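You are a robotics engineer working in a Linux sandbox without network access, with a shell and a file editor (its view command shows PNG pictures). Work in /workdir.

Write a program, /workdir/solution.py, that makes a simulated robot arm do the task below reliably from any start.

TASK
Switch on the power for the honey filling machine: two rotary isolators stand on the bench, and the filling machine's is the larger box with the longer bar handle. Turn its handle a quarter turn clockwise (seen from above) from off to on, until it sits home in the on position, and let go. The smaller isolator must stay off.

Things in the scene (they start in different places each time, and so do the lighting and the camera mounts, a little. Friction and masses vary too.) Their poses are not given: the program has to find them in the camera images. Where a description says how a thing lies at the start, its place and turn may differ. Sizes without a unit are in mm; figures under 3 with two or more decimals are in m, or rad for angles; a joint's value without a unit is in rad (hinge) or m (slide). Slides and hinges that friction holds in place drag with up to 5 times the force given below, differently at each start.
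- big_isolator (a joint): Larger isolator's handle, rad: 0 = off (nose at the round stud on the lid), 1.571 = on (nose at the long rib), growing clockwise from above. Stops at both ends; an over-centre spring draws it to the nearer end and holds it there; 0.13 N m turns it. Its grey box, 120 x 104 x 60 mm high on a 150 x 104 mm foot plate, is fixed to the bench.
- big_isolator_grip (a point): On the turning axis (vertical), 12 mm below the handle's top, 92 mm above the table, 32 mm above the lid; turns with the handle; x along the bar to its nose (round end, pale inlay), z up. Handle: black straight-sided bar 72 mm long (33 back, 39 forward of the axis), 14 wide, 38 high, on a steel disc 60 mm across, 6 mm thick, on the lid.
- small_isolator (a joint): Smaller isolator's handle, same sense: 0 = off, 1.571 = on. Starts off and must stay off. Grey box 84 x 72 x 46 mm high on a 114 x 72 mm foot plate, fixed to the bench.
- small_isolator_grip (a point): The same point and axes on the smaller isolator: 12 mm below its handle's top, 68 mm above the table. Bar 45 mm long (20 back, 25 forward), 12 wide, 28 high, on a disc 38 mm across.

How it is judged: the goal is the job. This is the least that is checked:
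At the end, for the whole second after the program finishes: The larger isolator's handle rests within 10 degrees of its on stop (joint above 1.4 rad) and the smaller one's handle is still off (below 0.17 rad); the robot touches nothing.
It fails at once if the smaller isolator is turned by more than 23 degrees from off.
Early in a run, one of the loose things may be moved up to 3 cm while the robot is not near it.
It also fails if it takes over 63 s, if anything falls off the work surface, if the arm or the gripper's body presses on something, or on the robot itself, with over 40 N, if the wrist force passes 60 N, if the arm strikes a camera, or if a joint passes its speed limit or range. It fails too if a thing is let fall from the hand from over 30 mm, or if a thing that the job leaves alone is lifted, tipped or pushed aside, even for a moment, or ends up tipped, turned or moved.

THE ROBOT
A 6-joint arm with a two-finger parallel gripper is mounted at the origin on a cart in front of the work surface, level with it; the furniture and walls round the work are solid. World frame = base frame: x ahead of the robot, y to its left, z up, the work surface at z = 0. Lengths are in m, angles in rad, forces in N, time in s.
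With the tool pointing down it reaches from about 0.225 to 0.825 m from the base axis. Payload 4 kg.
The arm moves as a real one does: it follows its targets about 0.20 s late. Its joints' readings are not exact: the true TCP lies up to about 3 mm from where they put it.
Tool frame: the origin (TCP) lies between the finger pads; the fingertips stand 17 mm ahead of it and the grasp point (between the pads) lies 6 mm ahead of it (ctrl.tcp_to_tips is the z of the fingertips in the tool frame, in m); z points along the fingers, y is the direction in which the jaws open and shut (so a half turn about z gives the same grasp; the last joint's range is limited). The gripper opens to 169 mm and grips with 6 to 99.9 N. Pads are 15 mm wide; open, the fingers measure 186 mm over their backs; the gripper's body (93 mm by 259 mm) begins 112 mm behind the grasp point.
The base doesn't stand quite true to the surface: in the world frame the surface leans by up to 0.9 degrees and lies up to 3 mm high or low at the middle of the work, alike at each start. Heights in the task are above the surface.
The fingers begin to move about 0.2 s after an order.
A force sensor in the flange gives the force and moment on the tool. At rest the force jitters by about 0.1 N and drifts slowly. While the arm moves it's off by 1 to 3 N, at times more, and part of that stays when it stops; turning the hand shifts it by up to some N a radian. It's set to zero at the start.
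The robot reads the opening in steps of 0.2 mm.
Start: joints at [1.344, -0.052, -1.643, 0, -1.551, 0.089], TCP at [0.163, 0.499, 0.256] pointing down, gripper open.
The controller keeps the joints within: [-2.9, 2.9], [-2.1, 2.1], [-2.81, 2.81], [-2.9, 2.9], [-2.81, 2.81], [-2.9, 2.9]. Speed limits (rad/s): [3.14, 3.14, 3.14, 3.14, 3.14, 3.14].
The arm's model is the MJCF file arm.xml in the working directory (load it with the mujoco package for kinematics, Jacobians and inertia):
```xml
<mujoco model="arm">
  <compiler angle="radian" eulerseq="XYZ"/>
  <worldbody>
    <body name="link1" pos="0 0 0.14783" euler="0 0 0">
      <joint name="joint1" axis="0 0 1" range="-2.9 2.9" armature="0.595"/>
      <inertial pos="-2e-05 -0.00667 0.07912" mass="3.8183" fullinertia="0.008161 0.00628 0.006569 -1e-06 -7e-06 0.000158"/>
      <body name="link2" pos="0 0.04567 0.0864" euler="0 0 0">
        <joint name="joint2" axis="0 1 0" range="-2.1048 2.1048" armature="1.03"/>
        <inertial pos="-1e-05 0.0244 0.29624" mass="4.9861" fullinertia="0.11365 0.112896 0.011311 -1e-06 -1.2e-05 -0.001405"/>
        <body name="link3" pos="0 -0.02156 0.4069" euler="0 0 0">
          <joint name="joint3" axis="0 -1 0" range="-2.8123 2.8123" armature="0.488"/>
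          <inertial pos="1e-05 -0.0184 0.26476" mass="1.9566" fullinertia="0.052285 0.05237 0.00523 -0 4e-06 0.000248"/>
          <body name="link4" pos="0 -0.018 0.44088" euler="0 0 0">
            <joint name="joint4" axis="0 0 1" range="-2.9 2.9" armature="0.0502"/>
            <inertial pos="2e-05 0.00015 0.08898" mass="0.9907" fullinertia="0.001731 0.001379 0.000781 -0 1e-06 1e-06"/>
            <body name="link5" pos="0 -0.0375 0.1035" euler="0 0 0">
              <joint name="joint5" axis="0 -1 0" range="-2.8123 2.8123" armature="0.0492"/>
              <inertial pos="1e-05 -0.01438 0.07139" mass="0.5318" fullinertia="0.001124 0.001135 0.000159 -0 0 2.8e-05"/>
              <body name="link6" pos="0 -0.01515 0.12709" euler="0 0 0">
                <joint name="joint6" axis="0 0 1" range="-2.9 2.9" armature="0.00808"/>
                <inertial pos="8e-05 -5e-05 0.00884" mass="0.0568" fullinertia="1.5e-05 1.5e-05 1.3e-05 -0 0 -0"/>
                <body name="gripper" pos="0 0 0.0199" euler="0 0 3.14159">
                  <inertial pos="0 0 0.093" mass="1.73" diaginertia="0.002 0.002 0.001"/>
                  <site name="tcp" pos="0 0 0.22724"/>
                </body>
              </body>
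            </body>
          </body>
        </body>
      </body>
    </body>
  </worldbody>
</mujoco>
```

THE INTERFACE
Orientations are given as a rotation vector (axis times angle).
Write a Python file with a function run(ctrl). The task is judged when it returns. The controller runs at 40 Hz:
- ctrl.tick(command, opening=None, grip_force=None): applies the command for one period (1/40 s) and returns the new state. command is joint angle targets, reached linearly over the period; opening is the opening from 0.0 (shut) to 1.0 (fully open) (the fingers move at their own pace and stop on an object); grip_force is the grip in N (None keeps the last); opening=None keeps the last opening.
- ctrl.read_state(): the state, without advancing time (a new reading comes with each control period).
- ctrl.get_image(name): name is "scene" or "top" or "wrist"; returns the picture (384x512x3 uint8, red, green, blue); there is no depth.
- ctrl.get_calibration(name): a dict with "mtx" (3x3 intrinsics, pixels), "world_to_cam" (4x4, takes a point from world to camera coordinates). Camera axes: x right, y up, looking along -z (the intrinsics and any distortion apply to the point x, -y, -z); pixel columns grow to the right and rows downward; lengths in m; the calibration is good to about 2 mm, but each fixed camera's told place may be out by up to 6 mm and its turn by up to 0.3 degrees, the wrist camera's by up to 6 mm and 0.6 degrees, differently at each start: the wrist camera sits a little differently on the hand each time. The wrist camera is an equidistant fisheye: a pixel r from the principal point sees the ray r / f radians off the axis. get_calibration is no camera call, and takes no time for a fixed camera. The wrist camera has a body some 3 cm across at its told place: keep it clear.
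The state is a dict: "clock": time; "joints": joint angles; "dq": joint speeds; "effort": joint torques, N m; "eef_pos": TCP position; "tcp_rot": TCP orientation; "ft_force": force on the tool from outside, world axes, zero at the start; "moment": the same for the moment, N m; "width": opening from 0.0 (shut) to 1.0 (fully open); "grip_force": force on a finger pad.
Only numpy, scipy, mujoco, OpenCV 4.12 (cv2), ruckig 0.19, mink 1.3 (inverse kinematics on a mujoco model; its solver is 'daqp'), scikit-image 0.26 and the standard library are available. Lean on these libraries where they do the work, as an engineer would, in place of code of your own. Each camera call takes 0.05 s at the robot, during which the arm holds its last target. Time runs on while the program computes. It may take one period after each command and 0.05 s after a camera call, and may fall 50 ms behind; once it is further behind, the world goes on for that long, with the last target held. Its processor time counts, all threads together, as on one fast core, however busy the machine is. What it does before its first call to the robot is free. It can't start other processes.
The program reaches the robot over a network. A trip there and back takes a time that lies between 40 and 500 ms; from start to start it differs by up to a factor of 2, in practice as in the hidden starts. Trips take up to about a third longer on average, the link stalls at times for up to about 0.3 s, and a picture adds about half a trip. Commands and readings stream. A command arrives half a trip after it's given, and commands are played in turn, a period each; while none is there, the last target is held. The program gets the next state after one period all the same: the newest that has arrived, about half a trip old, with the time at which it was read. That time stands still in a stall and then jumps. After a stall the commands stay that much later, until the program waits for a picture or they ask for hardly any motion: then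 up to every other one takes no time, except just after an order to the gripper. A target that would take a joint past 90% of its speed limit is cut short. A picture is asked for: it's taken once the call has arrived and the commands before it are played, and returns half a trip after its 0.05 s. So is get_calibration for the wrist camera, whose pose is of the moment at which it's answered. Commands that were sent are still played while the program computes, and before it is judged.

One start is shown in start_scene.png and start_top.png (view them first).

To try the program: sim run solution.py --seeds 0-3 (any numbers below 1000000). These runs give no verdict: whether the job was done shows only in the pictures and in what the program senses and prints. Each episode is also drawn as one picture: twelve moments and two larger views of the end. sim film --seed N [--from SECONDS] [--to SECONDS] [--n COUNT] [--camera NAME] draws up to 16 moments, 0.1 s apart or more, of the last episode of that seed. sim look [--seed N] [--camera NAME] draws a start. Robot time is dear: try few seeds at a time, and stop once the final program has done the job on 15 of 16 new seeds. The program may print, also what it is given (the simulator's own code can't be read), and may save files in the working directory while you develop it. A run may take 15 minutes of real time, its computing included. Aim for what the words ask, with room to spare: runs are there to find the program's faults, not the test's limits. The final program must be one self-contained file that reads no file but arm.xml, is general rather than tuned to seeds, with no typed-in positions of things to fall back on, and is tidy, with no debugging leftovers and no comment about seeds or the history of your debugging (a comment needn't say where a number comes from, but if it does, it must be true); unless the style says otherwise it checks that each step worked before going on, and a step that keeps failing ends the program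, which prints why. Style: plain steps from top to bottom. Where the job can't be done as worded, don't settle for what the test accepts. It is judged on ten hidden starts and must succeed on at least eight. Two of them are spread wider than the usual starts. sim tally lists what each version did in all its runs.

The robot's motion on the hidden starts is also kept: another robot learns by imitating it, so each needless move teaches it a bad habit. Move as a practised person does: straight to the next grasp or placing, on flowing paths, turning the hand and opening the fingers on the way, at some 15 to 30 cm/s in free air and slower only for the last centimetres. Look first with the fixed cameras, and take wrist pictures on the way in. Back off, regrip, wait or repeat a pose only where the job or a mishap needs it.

View /workdir/start_scene.png

View /workdir/start_top.png

```bash
cd /workdir; ls -la; sim --help; cat arm.xml | head -5; nproc
```

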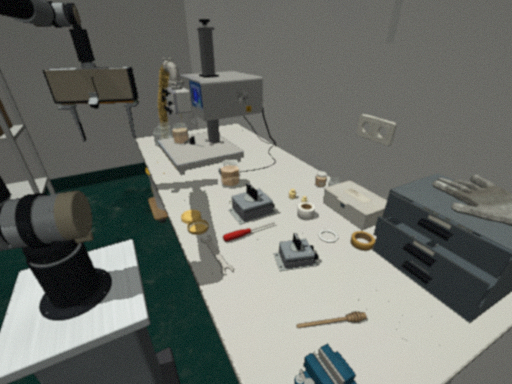

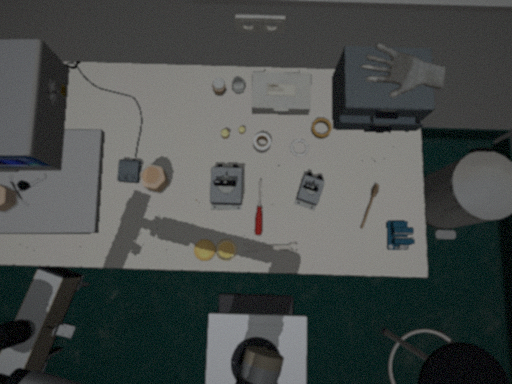

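```text
total 688
drwxr-xr-x  3 agent agent   4096 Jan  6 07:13 .
drwxr-xr-x 23 root  root    4096 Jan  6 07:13 ..
-rw-r--r--  1 agent agent   2086 Jan  1  1970 arm.xml
drwxr-xr-x  2 agent agent   4096 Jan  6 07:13 pics
-rw-r--r--  1 agent agent 341338 Jan  1  1970 start_scene.png
-rw-r--r--  1 agent agent 341024 Jan  1  1970 start_top.png
usage: sim [-h] {run,look,film,tally} ...

positional arguments:
  {run,look,film,tally}

options:
  -h, --help            show this help message and exit
<mujoco model="arm">
  <compiler angle="radian" eulerseq="XYZ"/>
  <worldbody>
    <body name="link1" pos="0 0 0.14783" euler="0 0 0">
      <joint name="joint1" axis="0 0 1" range="-2.9 2.9" armature="0.595"/>
4
```

```bash
cd /workdir; sim run --help; sim look --help; sim film --help; ls pics; for s in 1 2 3 4 5 6; do sim look --seed $s --camera top; done; ls pics
```

```text
usage: sim run [-h] [--seeds SEEDS] [--film] program

positional arguments:
  program

options:
  -h, --help     show this help message and exit
  --seeds SEEDS
  --film
usage: sim look [-h] [--seed SEED] [--camera CAMERA]

options:
  -h, --help       show this help message and exit
  --seed SEED
  --camera CAMERA
usage: sim film [-h] [--seed SEED] [--from START] [--to STOP] [--n N]
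                [--camera CAMERA]

options:
  -h, --help       show this help message and exit
  --seed SEED
  --from START
  --to STOP
  --n N
  --camera CAMERA
picture: /workdir/pics/look_1.png
picture: /workdir/pics/look_2.png
picture: /workdir/pics/look_3.png
picture: /workdir/pics/look_4.png
picture: /workdir/pics/look_5.png
picture: /workdir/pics/look_6.png
look_1.png
look_2.png
look_3.png
look_4.png
look_5.png
look_6.png
```

```bash
cd /workdir; python -c "
import cv2,numpy as np
ims=[cv2.imread(f'pics/look_{i}.png') for i in range(1,7)]
print(ims[0].shape)
cv2.imwrite('m.png',np.vstack([np.hstack(ims[:3]),np.hstack(ims[3:])]))"
```

View /workdir/m.png

```text
(384, 512, 3)
```

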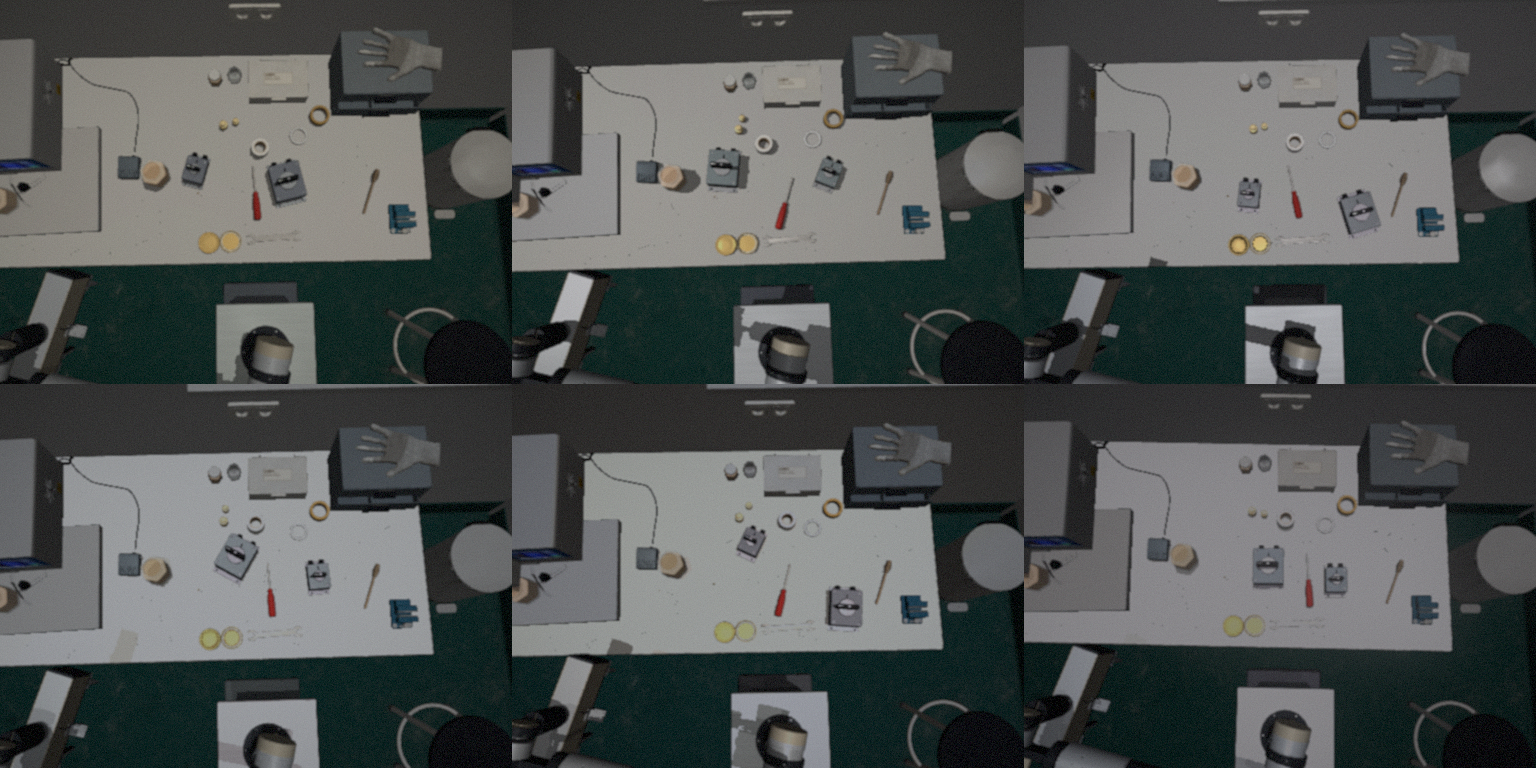

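```bash
cd /workdir; mkdir -p d; cat > probe.py <<'E'
import numpy as np, pickle, time
def run(ctrl):
    out={}
    s=ctrl.read_state(); print(s)
    for n in ("top","scene","wrist"):
        out[n]=(ctrl.get_image(n),ctrl.get_calibration(n)); print(n,out[n][1],ctrl.read_state()['clock'])
    out['s']=s
    print([a for a in dir(ctrl) if a[0]!='_'], ctrl.tcp_to_tips)
    pickle.dump(out,open('d/probe.pkl','wb'))
E
sim run probe.py --seeds 1; ls d pics
python -c "
import cv2,numpy as np
ims=[cv2.resize(cv2.imread(f'pics/look_{i}.png')[120:260,170:380],None,fx=3,fy=3,interpolation=cv2.INTER_CUBIC) for i in range(1,7)]
cv2.imwrite('m.png',np.vstack([np.hstack(ims[:3]),np.hstack(ims[3:])]))"
```

View /workdir/m.png

```text
seed 1: ran (3.97 s)
  peaks (forces smoothed over 0.04 s; joint_speed as a share of its limit): {'wrist_N': 0.03, 'joint_speed': 0.0}
  printed:
    {'clock': 0.0, 'joints': array([ 1.34528822, -0.05252463, -1.64532632,  0.00346287, -1.55259038,
            0.08772508]), 'dq': array([ 4.95391271e-05, -4.24354251e-05, -3.69750248e-04,  1.67922659e-04,
            1.47270149e-04,  4.42260787e-04]), 'effort': array([-1.34551110e-01, -2.45463639e+01,  2.21942537e+01, -1.33385090e+00,
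            1.88596279e-02,  6.03993901e-03]), 'eef_pos': array([0.16069774, 0.49814027, 0.2541832 ]), 'tcp_rot': array([-2.54070901, -1.84759598,  0.00807194]), 'ft_force': array([0., 0., 0.]), 'moment': array([0.01361301, 0.00907482, 0.00512953]), 'grip_force': 0.0, 'width': 0.9995505086349655}
    top {'mtx': array([[413.23661062,   0.        , 253.28890776],
           [  0.        , 413.23661062, 187.60203767],
           [  0.        ,   0.        ,   1.        ]]), 'world_to_cam': array([[-0.01905951, -0.99980056,  0.00596477,  0.04684074],
           [ 0.98994805, -0.0180348 ,  0.14027688, -0.52475667],
           [-0.14014133,  0.00857842,  0.99009435, -1.33858963],
           [ 0.        ,  0.        ,  0.        ,  1.        ]])} 0.5083
    scene {'mtx': array([[265.91151998,   0.        , 251.60714246],
           [  0.        , 265.91151998, 195.41098325],
           [  0.        ,   0.        ,   1.        ]]), 'world_to_cam': array([[ 0.87558374, -0.48296601, -0.00984593, -0.46514474],
           [ 0.2533472 ,  0.44175591,  0.86062007, -0.2499158 ],
           [-0.41130074, -0.75603938,  0.50915238, -0.63793694],
           [ 0.        ,  0.        ,  0.        ,  1.        ]])} 1.2417
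    wrist {'mtx': array([[319.9547553 ,   0.        , 260.57279639],
           [  0.        , 319.9547553 , 189.97092489],
           [  0.        ,   0.        ,   1.        ]]), 'world_to_cam': array([[ 0.95112335, -0.30878868, -0.00373162, -0.0200169 ],
           [ 0.30099439,  0.9296818 , -0.21235377, -0.48401962],
           [ 0.06904166,  0.20085143,  0.97718573, -0.57693894],
           [ 0.        ,  0.        ,  0.        ,  1.        ]])} 2.4417
    ['MotionError', 'get_calibration', 'get_image', 'read_state', 'tcp_to_tips', 'tick'] 0.017
1 run
d:
probe.pkl

pics:
look_1.png
look_2.png
look_3.png
look_4.png
look_5.png
look_6.png
```

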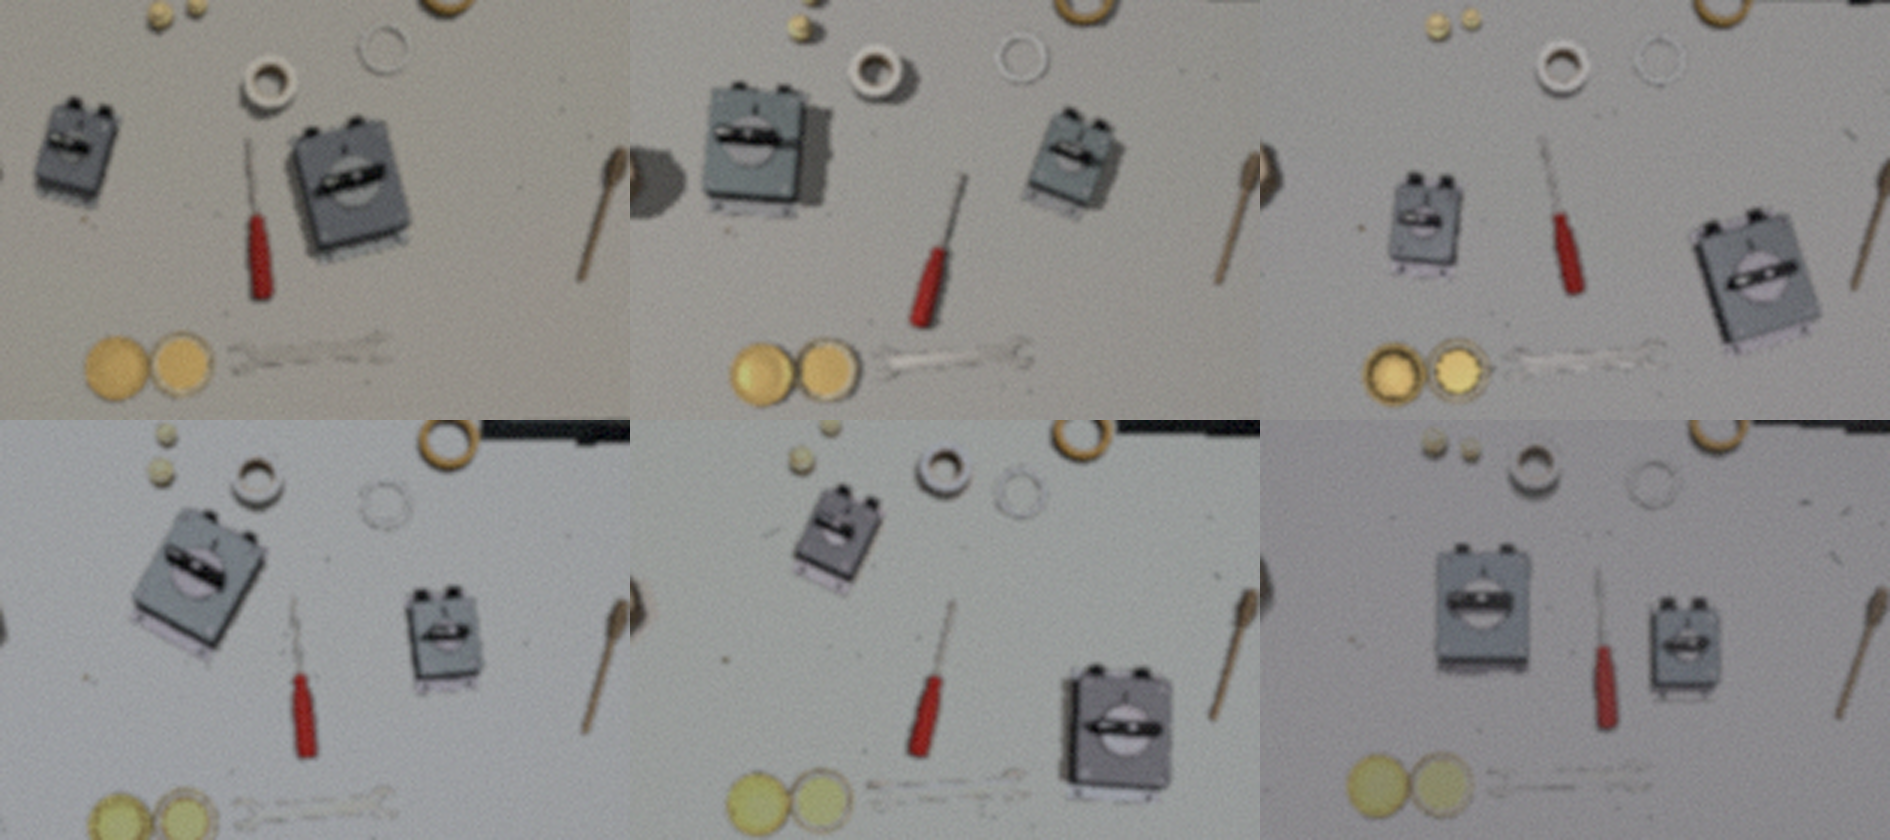

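```bash
cd /workdir; python -c "
import cv2,numpy as np,pickle
from scipy.spatial.transform import Rotation as R
np.set_printoptions(precision=4,suppress=True)
o=pickle.load(open('d/probe.pkl','rb'))
s=o['s'];T=np.eye(4);T[:3,:3]=R.from_rotvec(s['tcp_rot']).as_matrix();T[:3,3]=s['eef_pos']
print(T)
print(np.linalg.inv(T)@np.linalg.inv(o['wrist'][1]['world_to_cam']))
for n in ('top','scene'):print(np.linalg.inv(o[n][1]['world_to_cam']))
cv2.imwrite('m.png',cv2.resize(np.hstack([o['wrist'][0],o['scene'][0]])[...,::-1],None,fx=2,fy=2,interpolation=cv2.INTER_CUBIC))"
```

View /workdir/m.png

```text
[[ 0.3082  0.9513 -0.0042  0.1607]
 [ 0.9513 -0.3082 -0.0029  0.4981]
 [-0.0041 -0.0031 -1.      0.2542]
 [ 0.      0.      0.      1.    ]]
[[-0.0006  0.9781  0.2084  0.0712]
 [ 1.      0.0005  0.0007  0.0221]
 [ 0.0006  0.2084 -0.9781 -0.2071]
 [ 0.      0.      0.      1.    ]]
[[-0.0191  0.9899 -0.1401  0.3328]
 [-0.9998 -0.018   0.0086  0.0489]
 [ 0.006   0.1403  0.9901  1.3987]
 [ 0.      0.      0.      1.    ]]
[[ 0.8756  0.2533 -0.4113  0.2082]
 [-0.483   0.4418 -0.756  -0.5966]
 [-0.0098  0.8606  0.5092  0.5353]
 [ 0.      0.      0.      1.    ]]
```

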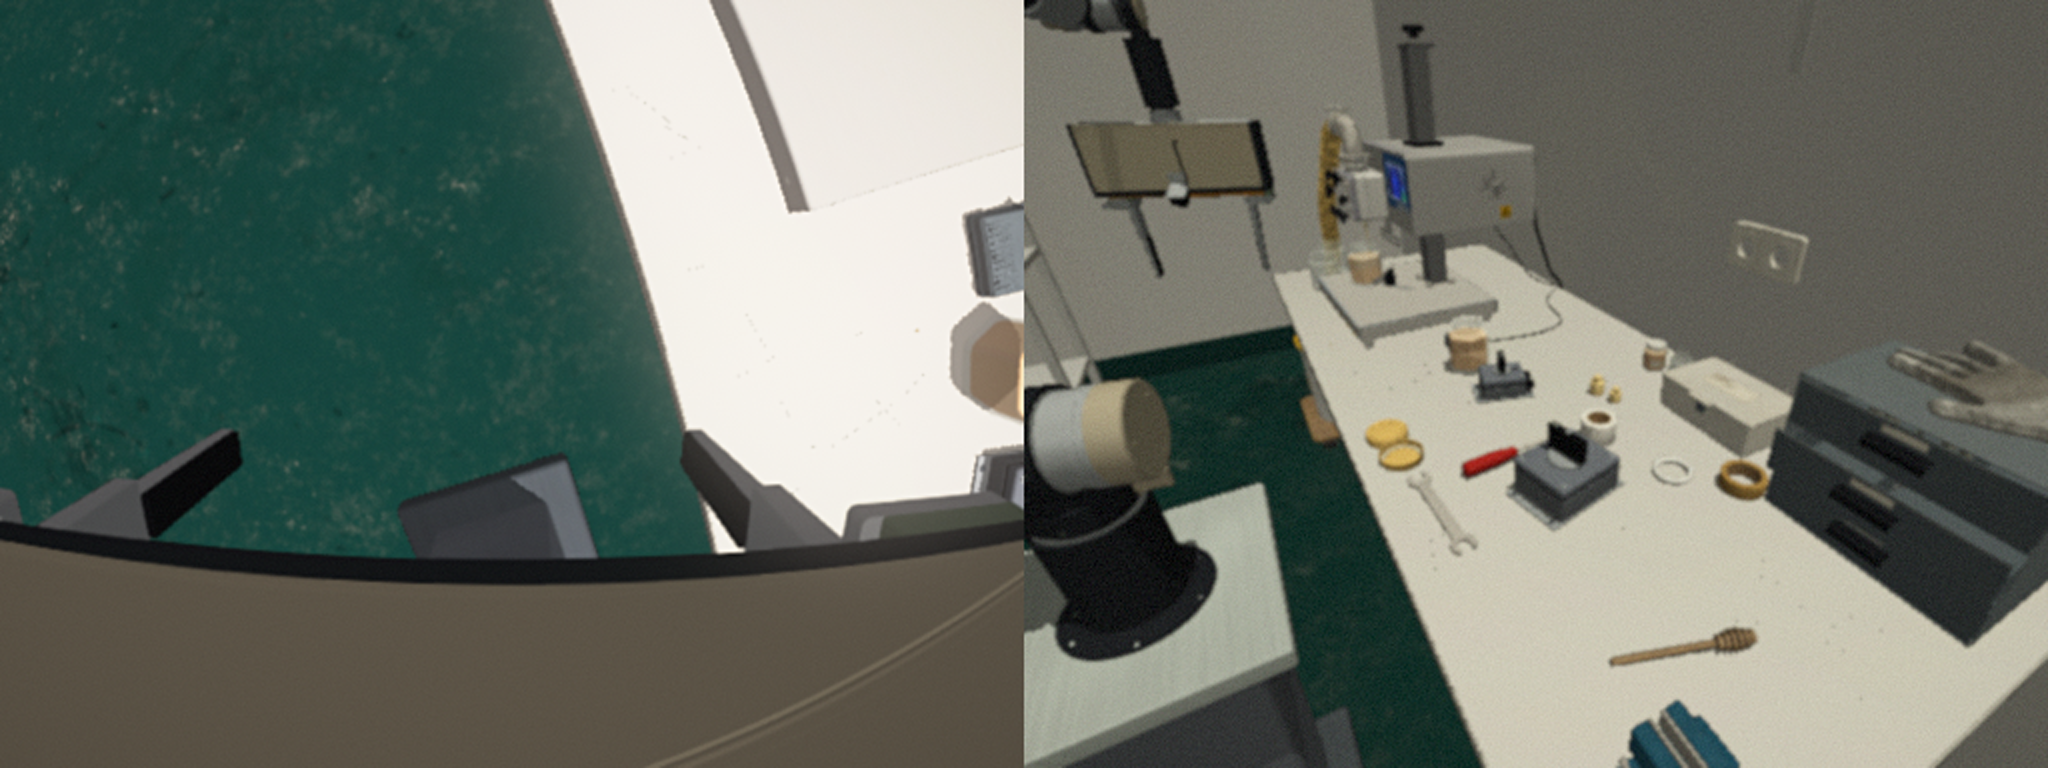

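```bash
cd /workdir; for s in $(seq 7 24); do sim look --seed $s --camera top >/dev/null; done
cat > top.py <<'E'
import cv2, numpy as np
BIG=dict(lid=(0.104,0.120),lid_z=0.060,disc=0.030,bar=(0.072,0.014),top=0.104)
SMALL=dict(lid=(0.072,0.084),lid_z=0.046,disc=0.019,bar=(0.045,0.012),top=0.080)
def pinhole(cal,p):
    c=p@cal['world_to_cam'][:3,:3].T+cal['world_to_cam'][:3,3]
    K=cal['mtx']
    return np.stack([K[0,2]+K[0,0]*c[...,0]/-c[...,2],K[1,2]+K[1,1]*c[...,1]/c[...,2]],-1)
def rectify(gray,cal,xs,ys,z):
    X,Y=np.meshgrid(xs,ys,indexing='ij')
    uv=pinhole(cal,np.stack([X,Y,np.full_like(X,z)],-1)).astype(np.float32)
    return cv2.remap(gray,uv[...,0],uv[...,1],cv2.INTER_LINEAR,borderMode=cv2.BORDER_REPLICATE)
def template(m,yaw,step):
    n=int((np.hypot(*m['lid'])/2+0.008)/step)
    g=np.arange(-n,n+1)*step
    X,Y=np.meshgrid(g,g,indexing='ij')
    u=np.abs(X*np.cos(yaw)+Y*np.sin(yaw));v=np.abs(-X*np.sin(yaw)+Y*np.cos(yaw))
    t=np.ones_like(u)
    t[(u<m['lid'][0]/2)&(v<m['lid'][1]/2)]=0.55
    t[np.hypot(u,v)<m['disc']]=0.95
    t[(u<m['bar'][0]/2)&(v<m['bar'][1]/2)]=0.1
    return cv2.GaussianBlur(t.astype(np.float32),(0,0),0.004/step)
def find(img,cal,m):
    step=0.003
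    xs=np.arange(0.2,0.92,step);ys=np.arange(-0.7,0.7,step)
    r=rectify(cv2.cvtColor(img,cv2.COLOR_RGB2GRAY).astype(np.float32),cal,xs,ys,m['lid_z']+0.006)
    yaws=np.radians(np.arange(0,180,6))
    S=np.array([cv2.matchTemplate(r,template(m,y,step),cv2.TM_CCOEFF_NORMED) for y in yaws])
    n=(r.shape[0]-S.shape[1])//2
    out=[]
    for _ in range(3):
        k,i,j=np.unravel_index(S.argmax(),S.shape)
        out.append((S[k,i,j],xs[i+n],ys[j+n],np.degrees(yaws[k])))
        S[:,max(i-20,0):i+20,max(j-20,0):j+20]=-1
    return np.array(out)
if __name__=='__main__':
    import pickle,time
    np.set_printoptions(precision=3,suppress=True,linewidth=200)
    cal=pickle.load(open('d/probe.pkl','rb'))['top'][1]
    T=[]
    for s in range(1,25):
        im=cv2.imread(f'pics/look_{s}.png')
        t=time.process_time();b=find(im[...,::-1].copy(),cal,BIG);t=time.process_time()-t;sm=find(im[...,::-1].copy(),cal,SMALL)
        print(s,b[0],b[1:,0],sm[0],sm[1:,0],round(t,2))
        for o,c in((b,(0,0,255)),(sm,(0,255,0))):
            cv2.circle(im,tuple(int(x) for x in pinhole(cal,np.array([o[0,1],o[0,2],0.06]))),26,c)
        T.append(im[60:290,140:440])
    cv2.imwrite('m.png',np.vstack([np.hstack(T[i:i+6]) for i in range(0,24,6)]))
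E
python top.py
```

View /workdir/m.png

```text
1 [  0.774   0.542  -0.067 108.   ] [0.721 0.627] [ 0.874  0.599  0.446 90.   ] [0.855 0.731] 0.08
2 [ 0.764  0.569 -0.178 72.   ] [0.685 0.599] [  0.873   0.584   0.425 174.   ] [0.846 0.787] 0.06
3 [  0.774   0.437  -0.223 102.   ] [0.667 0.616] [0.883 0.587 0.422 0.   ] [0.845 0.741] 0.05
4 [ 0.721  0.506 -0.169 90.   ] [0.699 0.621] [0.875 0.554 0.443 0.   ] [0.854 0.721] 0.07
5 [ 0.819  0.404 -0.211 84.   ] [0.646 0.613] [ 0.862  0.395 -0.439 96.   ] [0.85  0.789] 0.05
6 [ 0.724  0.542  0.068 84.   ] [0.672 0.616] [ 0.866  0.605  0.431 90.   ] [0.86  0.728] 0.05
7 [  0.683   0.545   0.221 126.   ] [0.677 0.625] [0.867 0.596 0.464 0.   ] [0.859 0.717] 0.05
8 [  0.818   0.581   0.116 114.   ] [0.708 0.618] [0.876 0.569 0.437 0.   ] [0.854 0.789] 0.06
9 [ 0.724  0.461 -0.247 72.   ] [0.623 0.614] [ 0.87   0.59   0.407 90.   ] [0.855 0.72 ] 0.06
10 [ 0.849  0.527  0.113 72.   ] [0.707 0.603] [ 0.887  0.581  0.449 90.   ] [0.842 0.789] 0.06
11 [ 0.787  0.467 -0.211 72.   ] [0.646 0.616] [ 0.887  0.566  0.425 84.   ] [0.841 0.768] 0.06
12 [ 0.66   0.404  0.317 90.   ] [0.658 0.611] [ 0.871  0.38  -0.427 96.   ] [0.862 0.72 ] 0.06
13 [ 0.759  0.452 -0.238 84.   ] [0.703 0.618] [ 0.889  0.596  0.425 90.   ] [0.837 0.721] 0.06
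14 [  0.773   0.53   -0.181 114.   ] [0.667 0.624] [ 0.886  0.56   0.431 90.   ] [0.842 0.765] 0.06
15 [ 0.786  0.602  0.152 66.   ] [0.638 0.615] [ 0.851  0.392 -0.46  96.   ] [0.844 0.749] 0.06
16 [ 0.703  0.539 -0.235 60.   ] [0.679 0.61 ] [ 0.861  0.59   0.419 90.   ] [0.861 0.748] 0.05
17 [ 0.721  0.575 -0.205 90.   ] [0.658 0.62 ] [ 0.891  0.593  0.434 84.   ] [0.844 0.74 ] 0.06
18 [ 0.829  0.479 -0.205 66.   ] [0.617 0.615] [ 0.884  0.581  0.413 90.   ] [0.842 0.775] 0.06
19 [ 0.829  0.506 -0.151 84.   ] [0.649 0.609] [0.872 0.572 0.431 0.   ] [0.845 0.798] 0.05
20 [  0.787   0.509   0.11  120.   ] [0.667 0.631] [ 0.861  0.404 -0.427 96.   ] [0.85  0.766] 0.06
21 [ 0.78   0.509  0.074 42.   ] [0.729 0.615] [ 0.857  0.365 -0.421 96.   ] [0.83 0.75] 0.06
22 [ 0.803  0.47  -0.214 96.   ] [0.609 0.582] [0.874 0.575 0.419 0.   ] [0.866 0.718] 0.05
23 [  0.792   0.455  -0.202 150.   ] [0.725 0.6  ] [ 0.863  0.605  0.443 84.   ] [0.851 0.699] 0.05
24 [  0.738   0.518  -0.184 108.   ] [0.726 0.621] [ 0.854  0.596  0.419 84.   ] [0.85  0.696] 0.05
```

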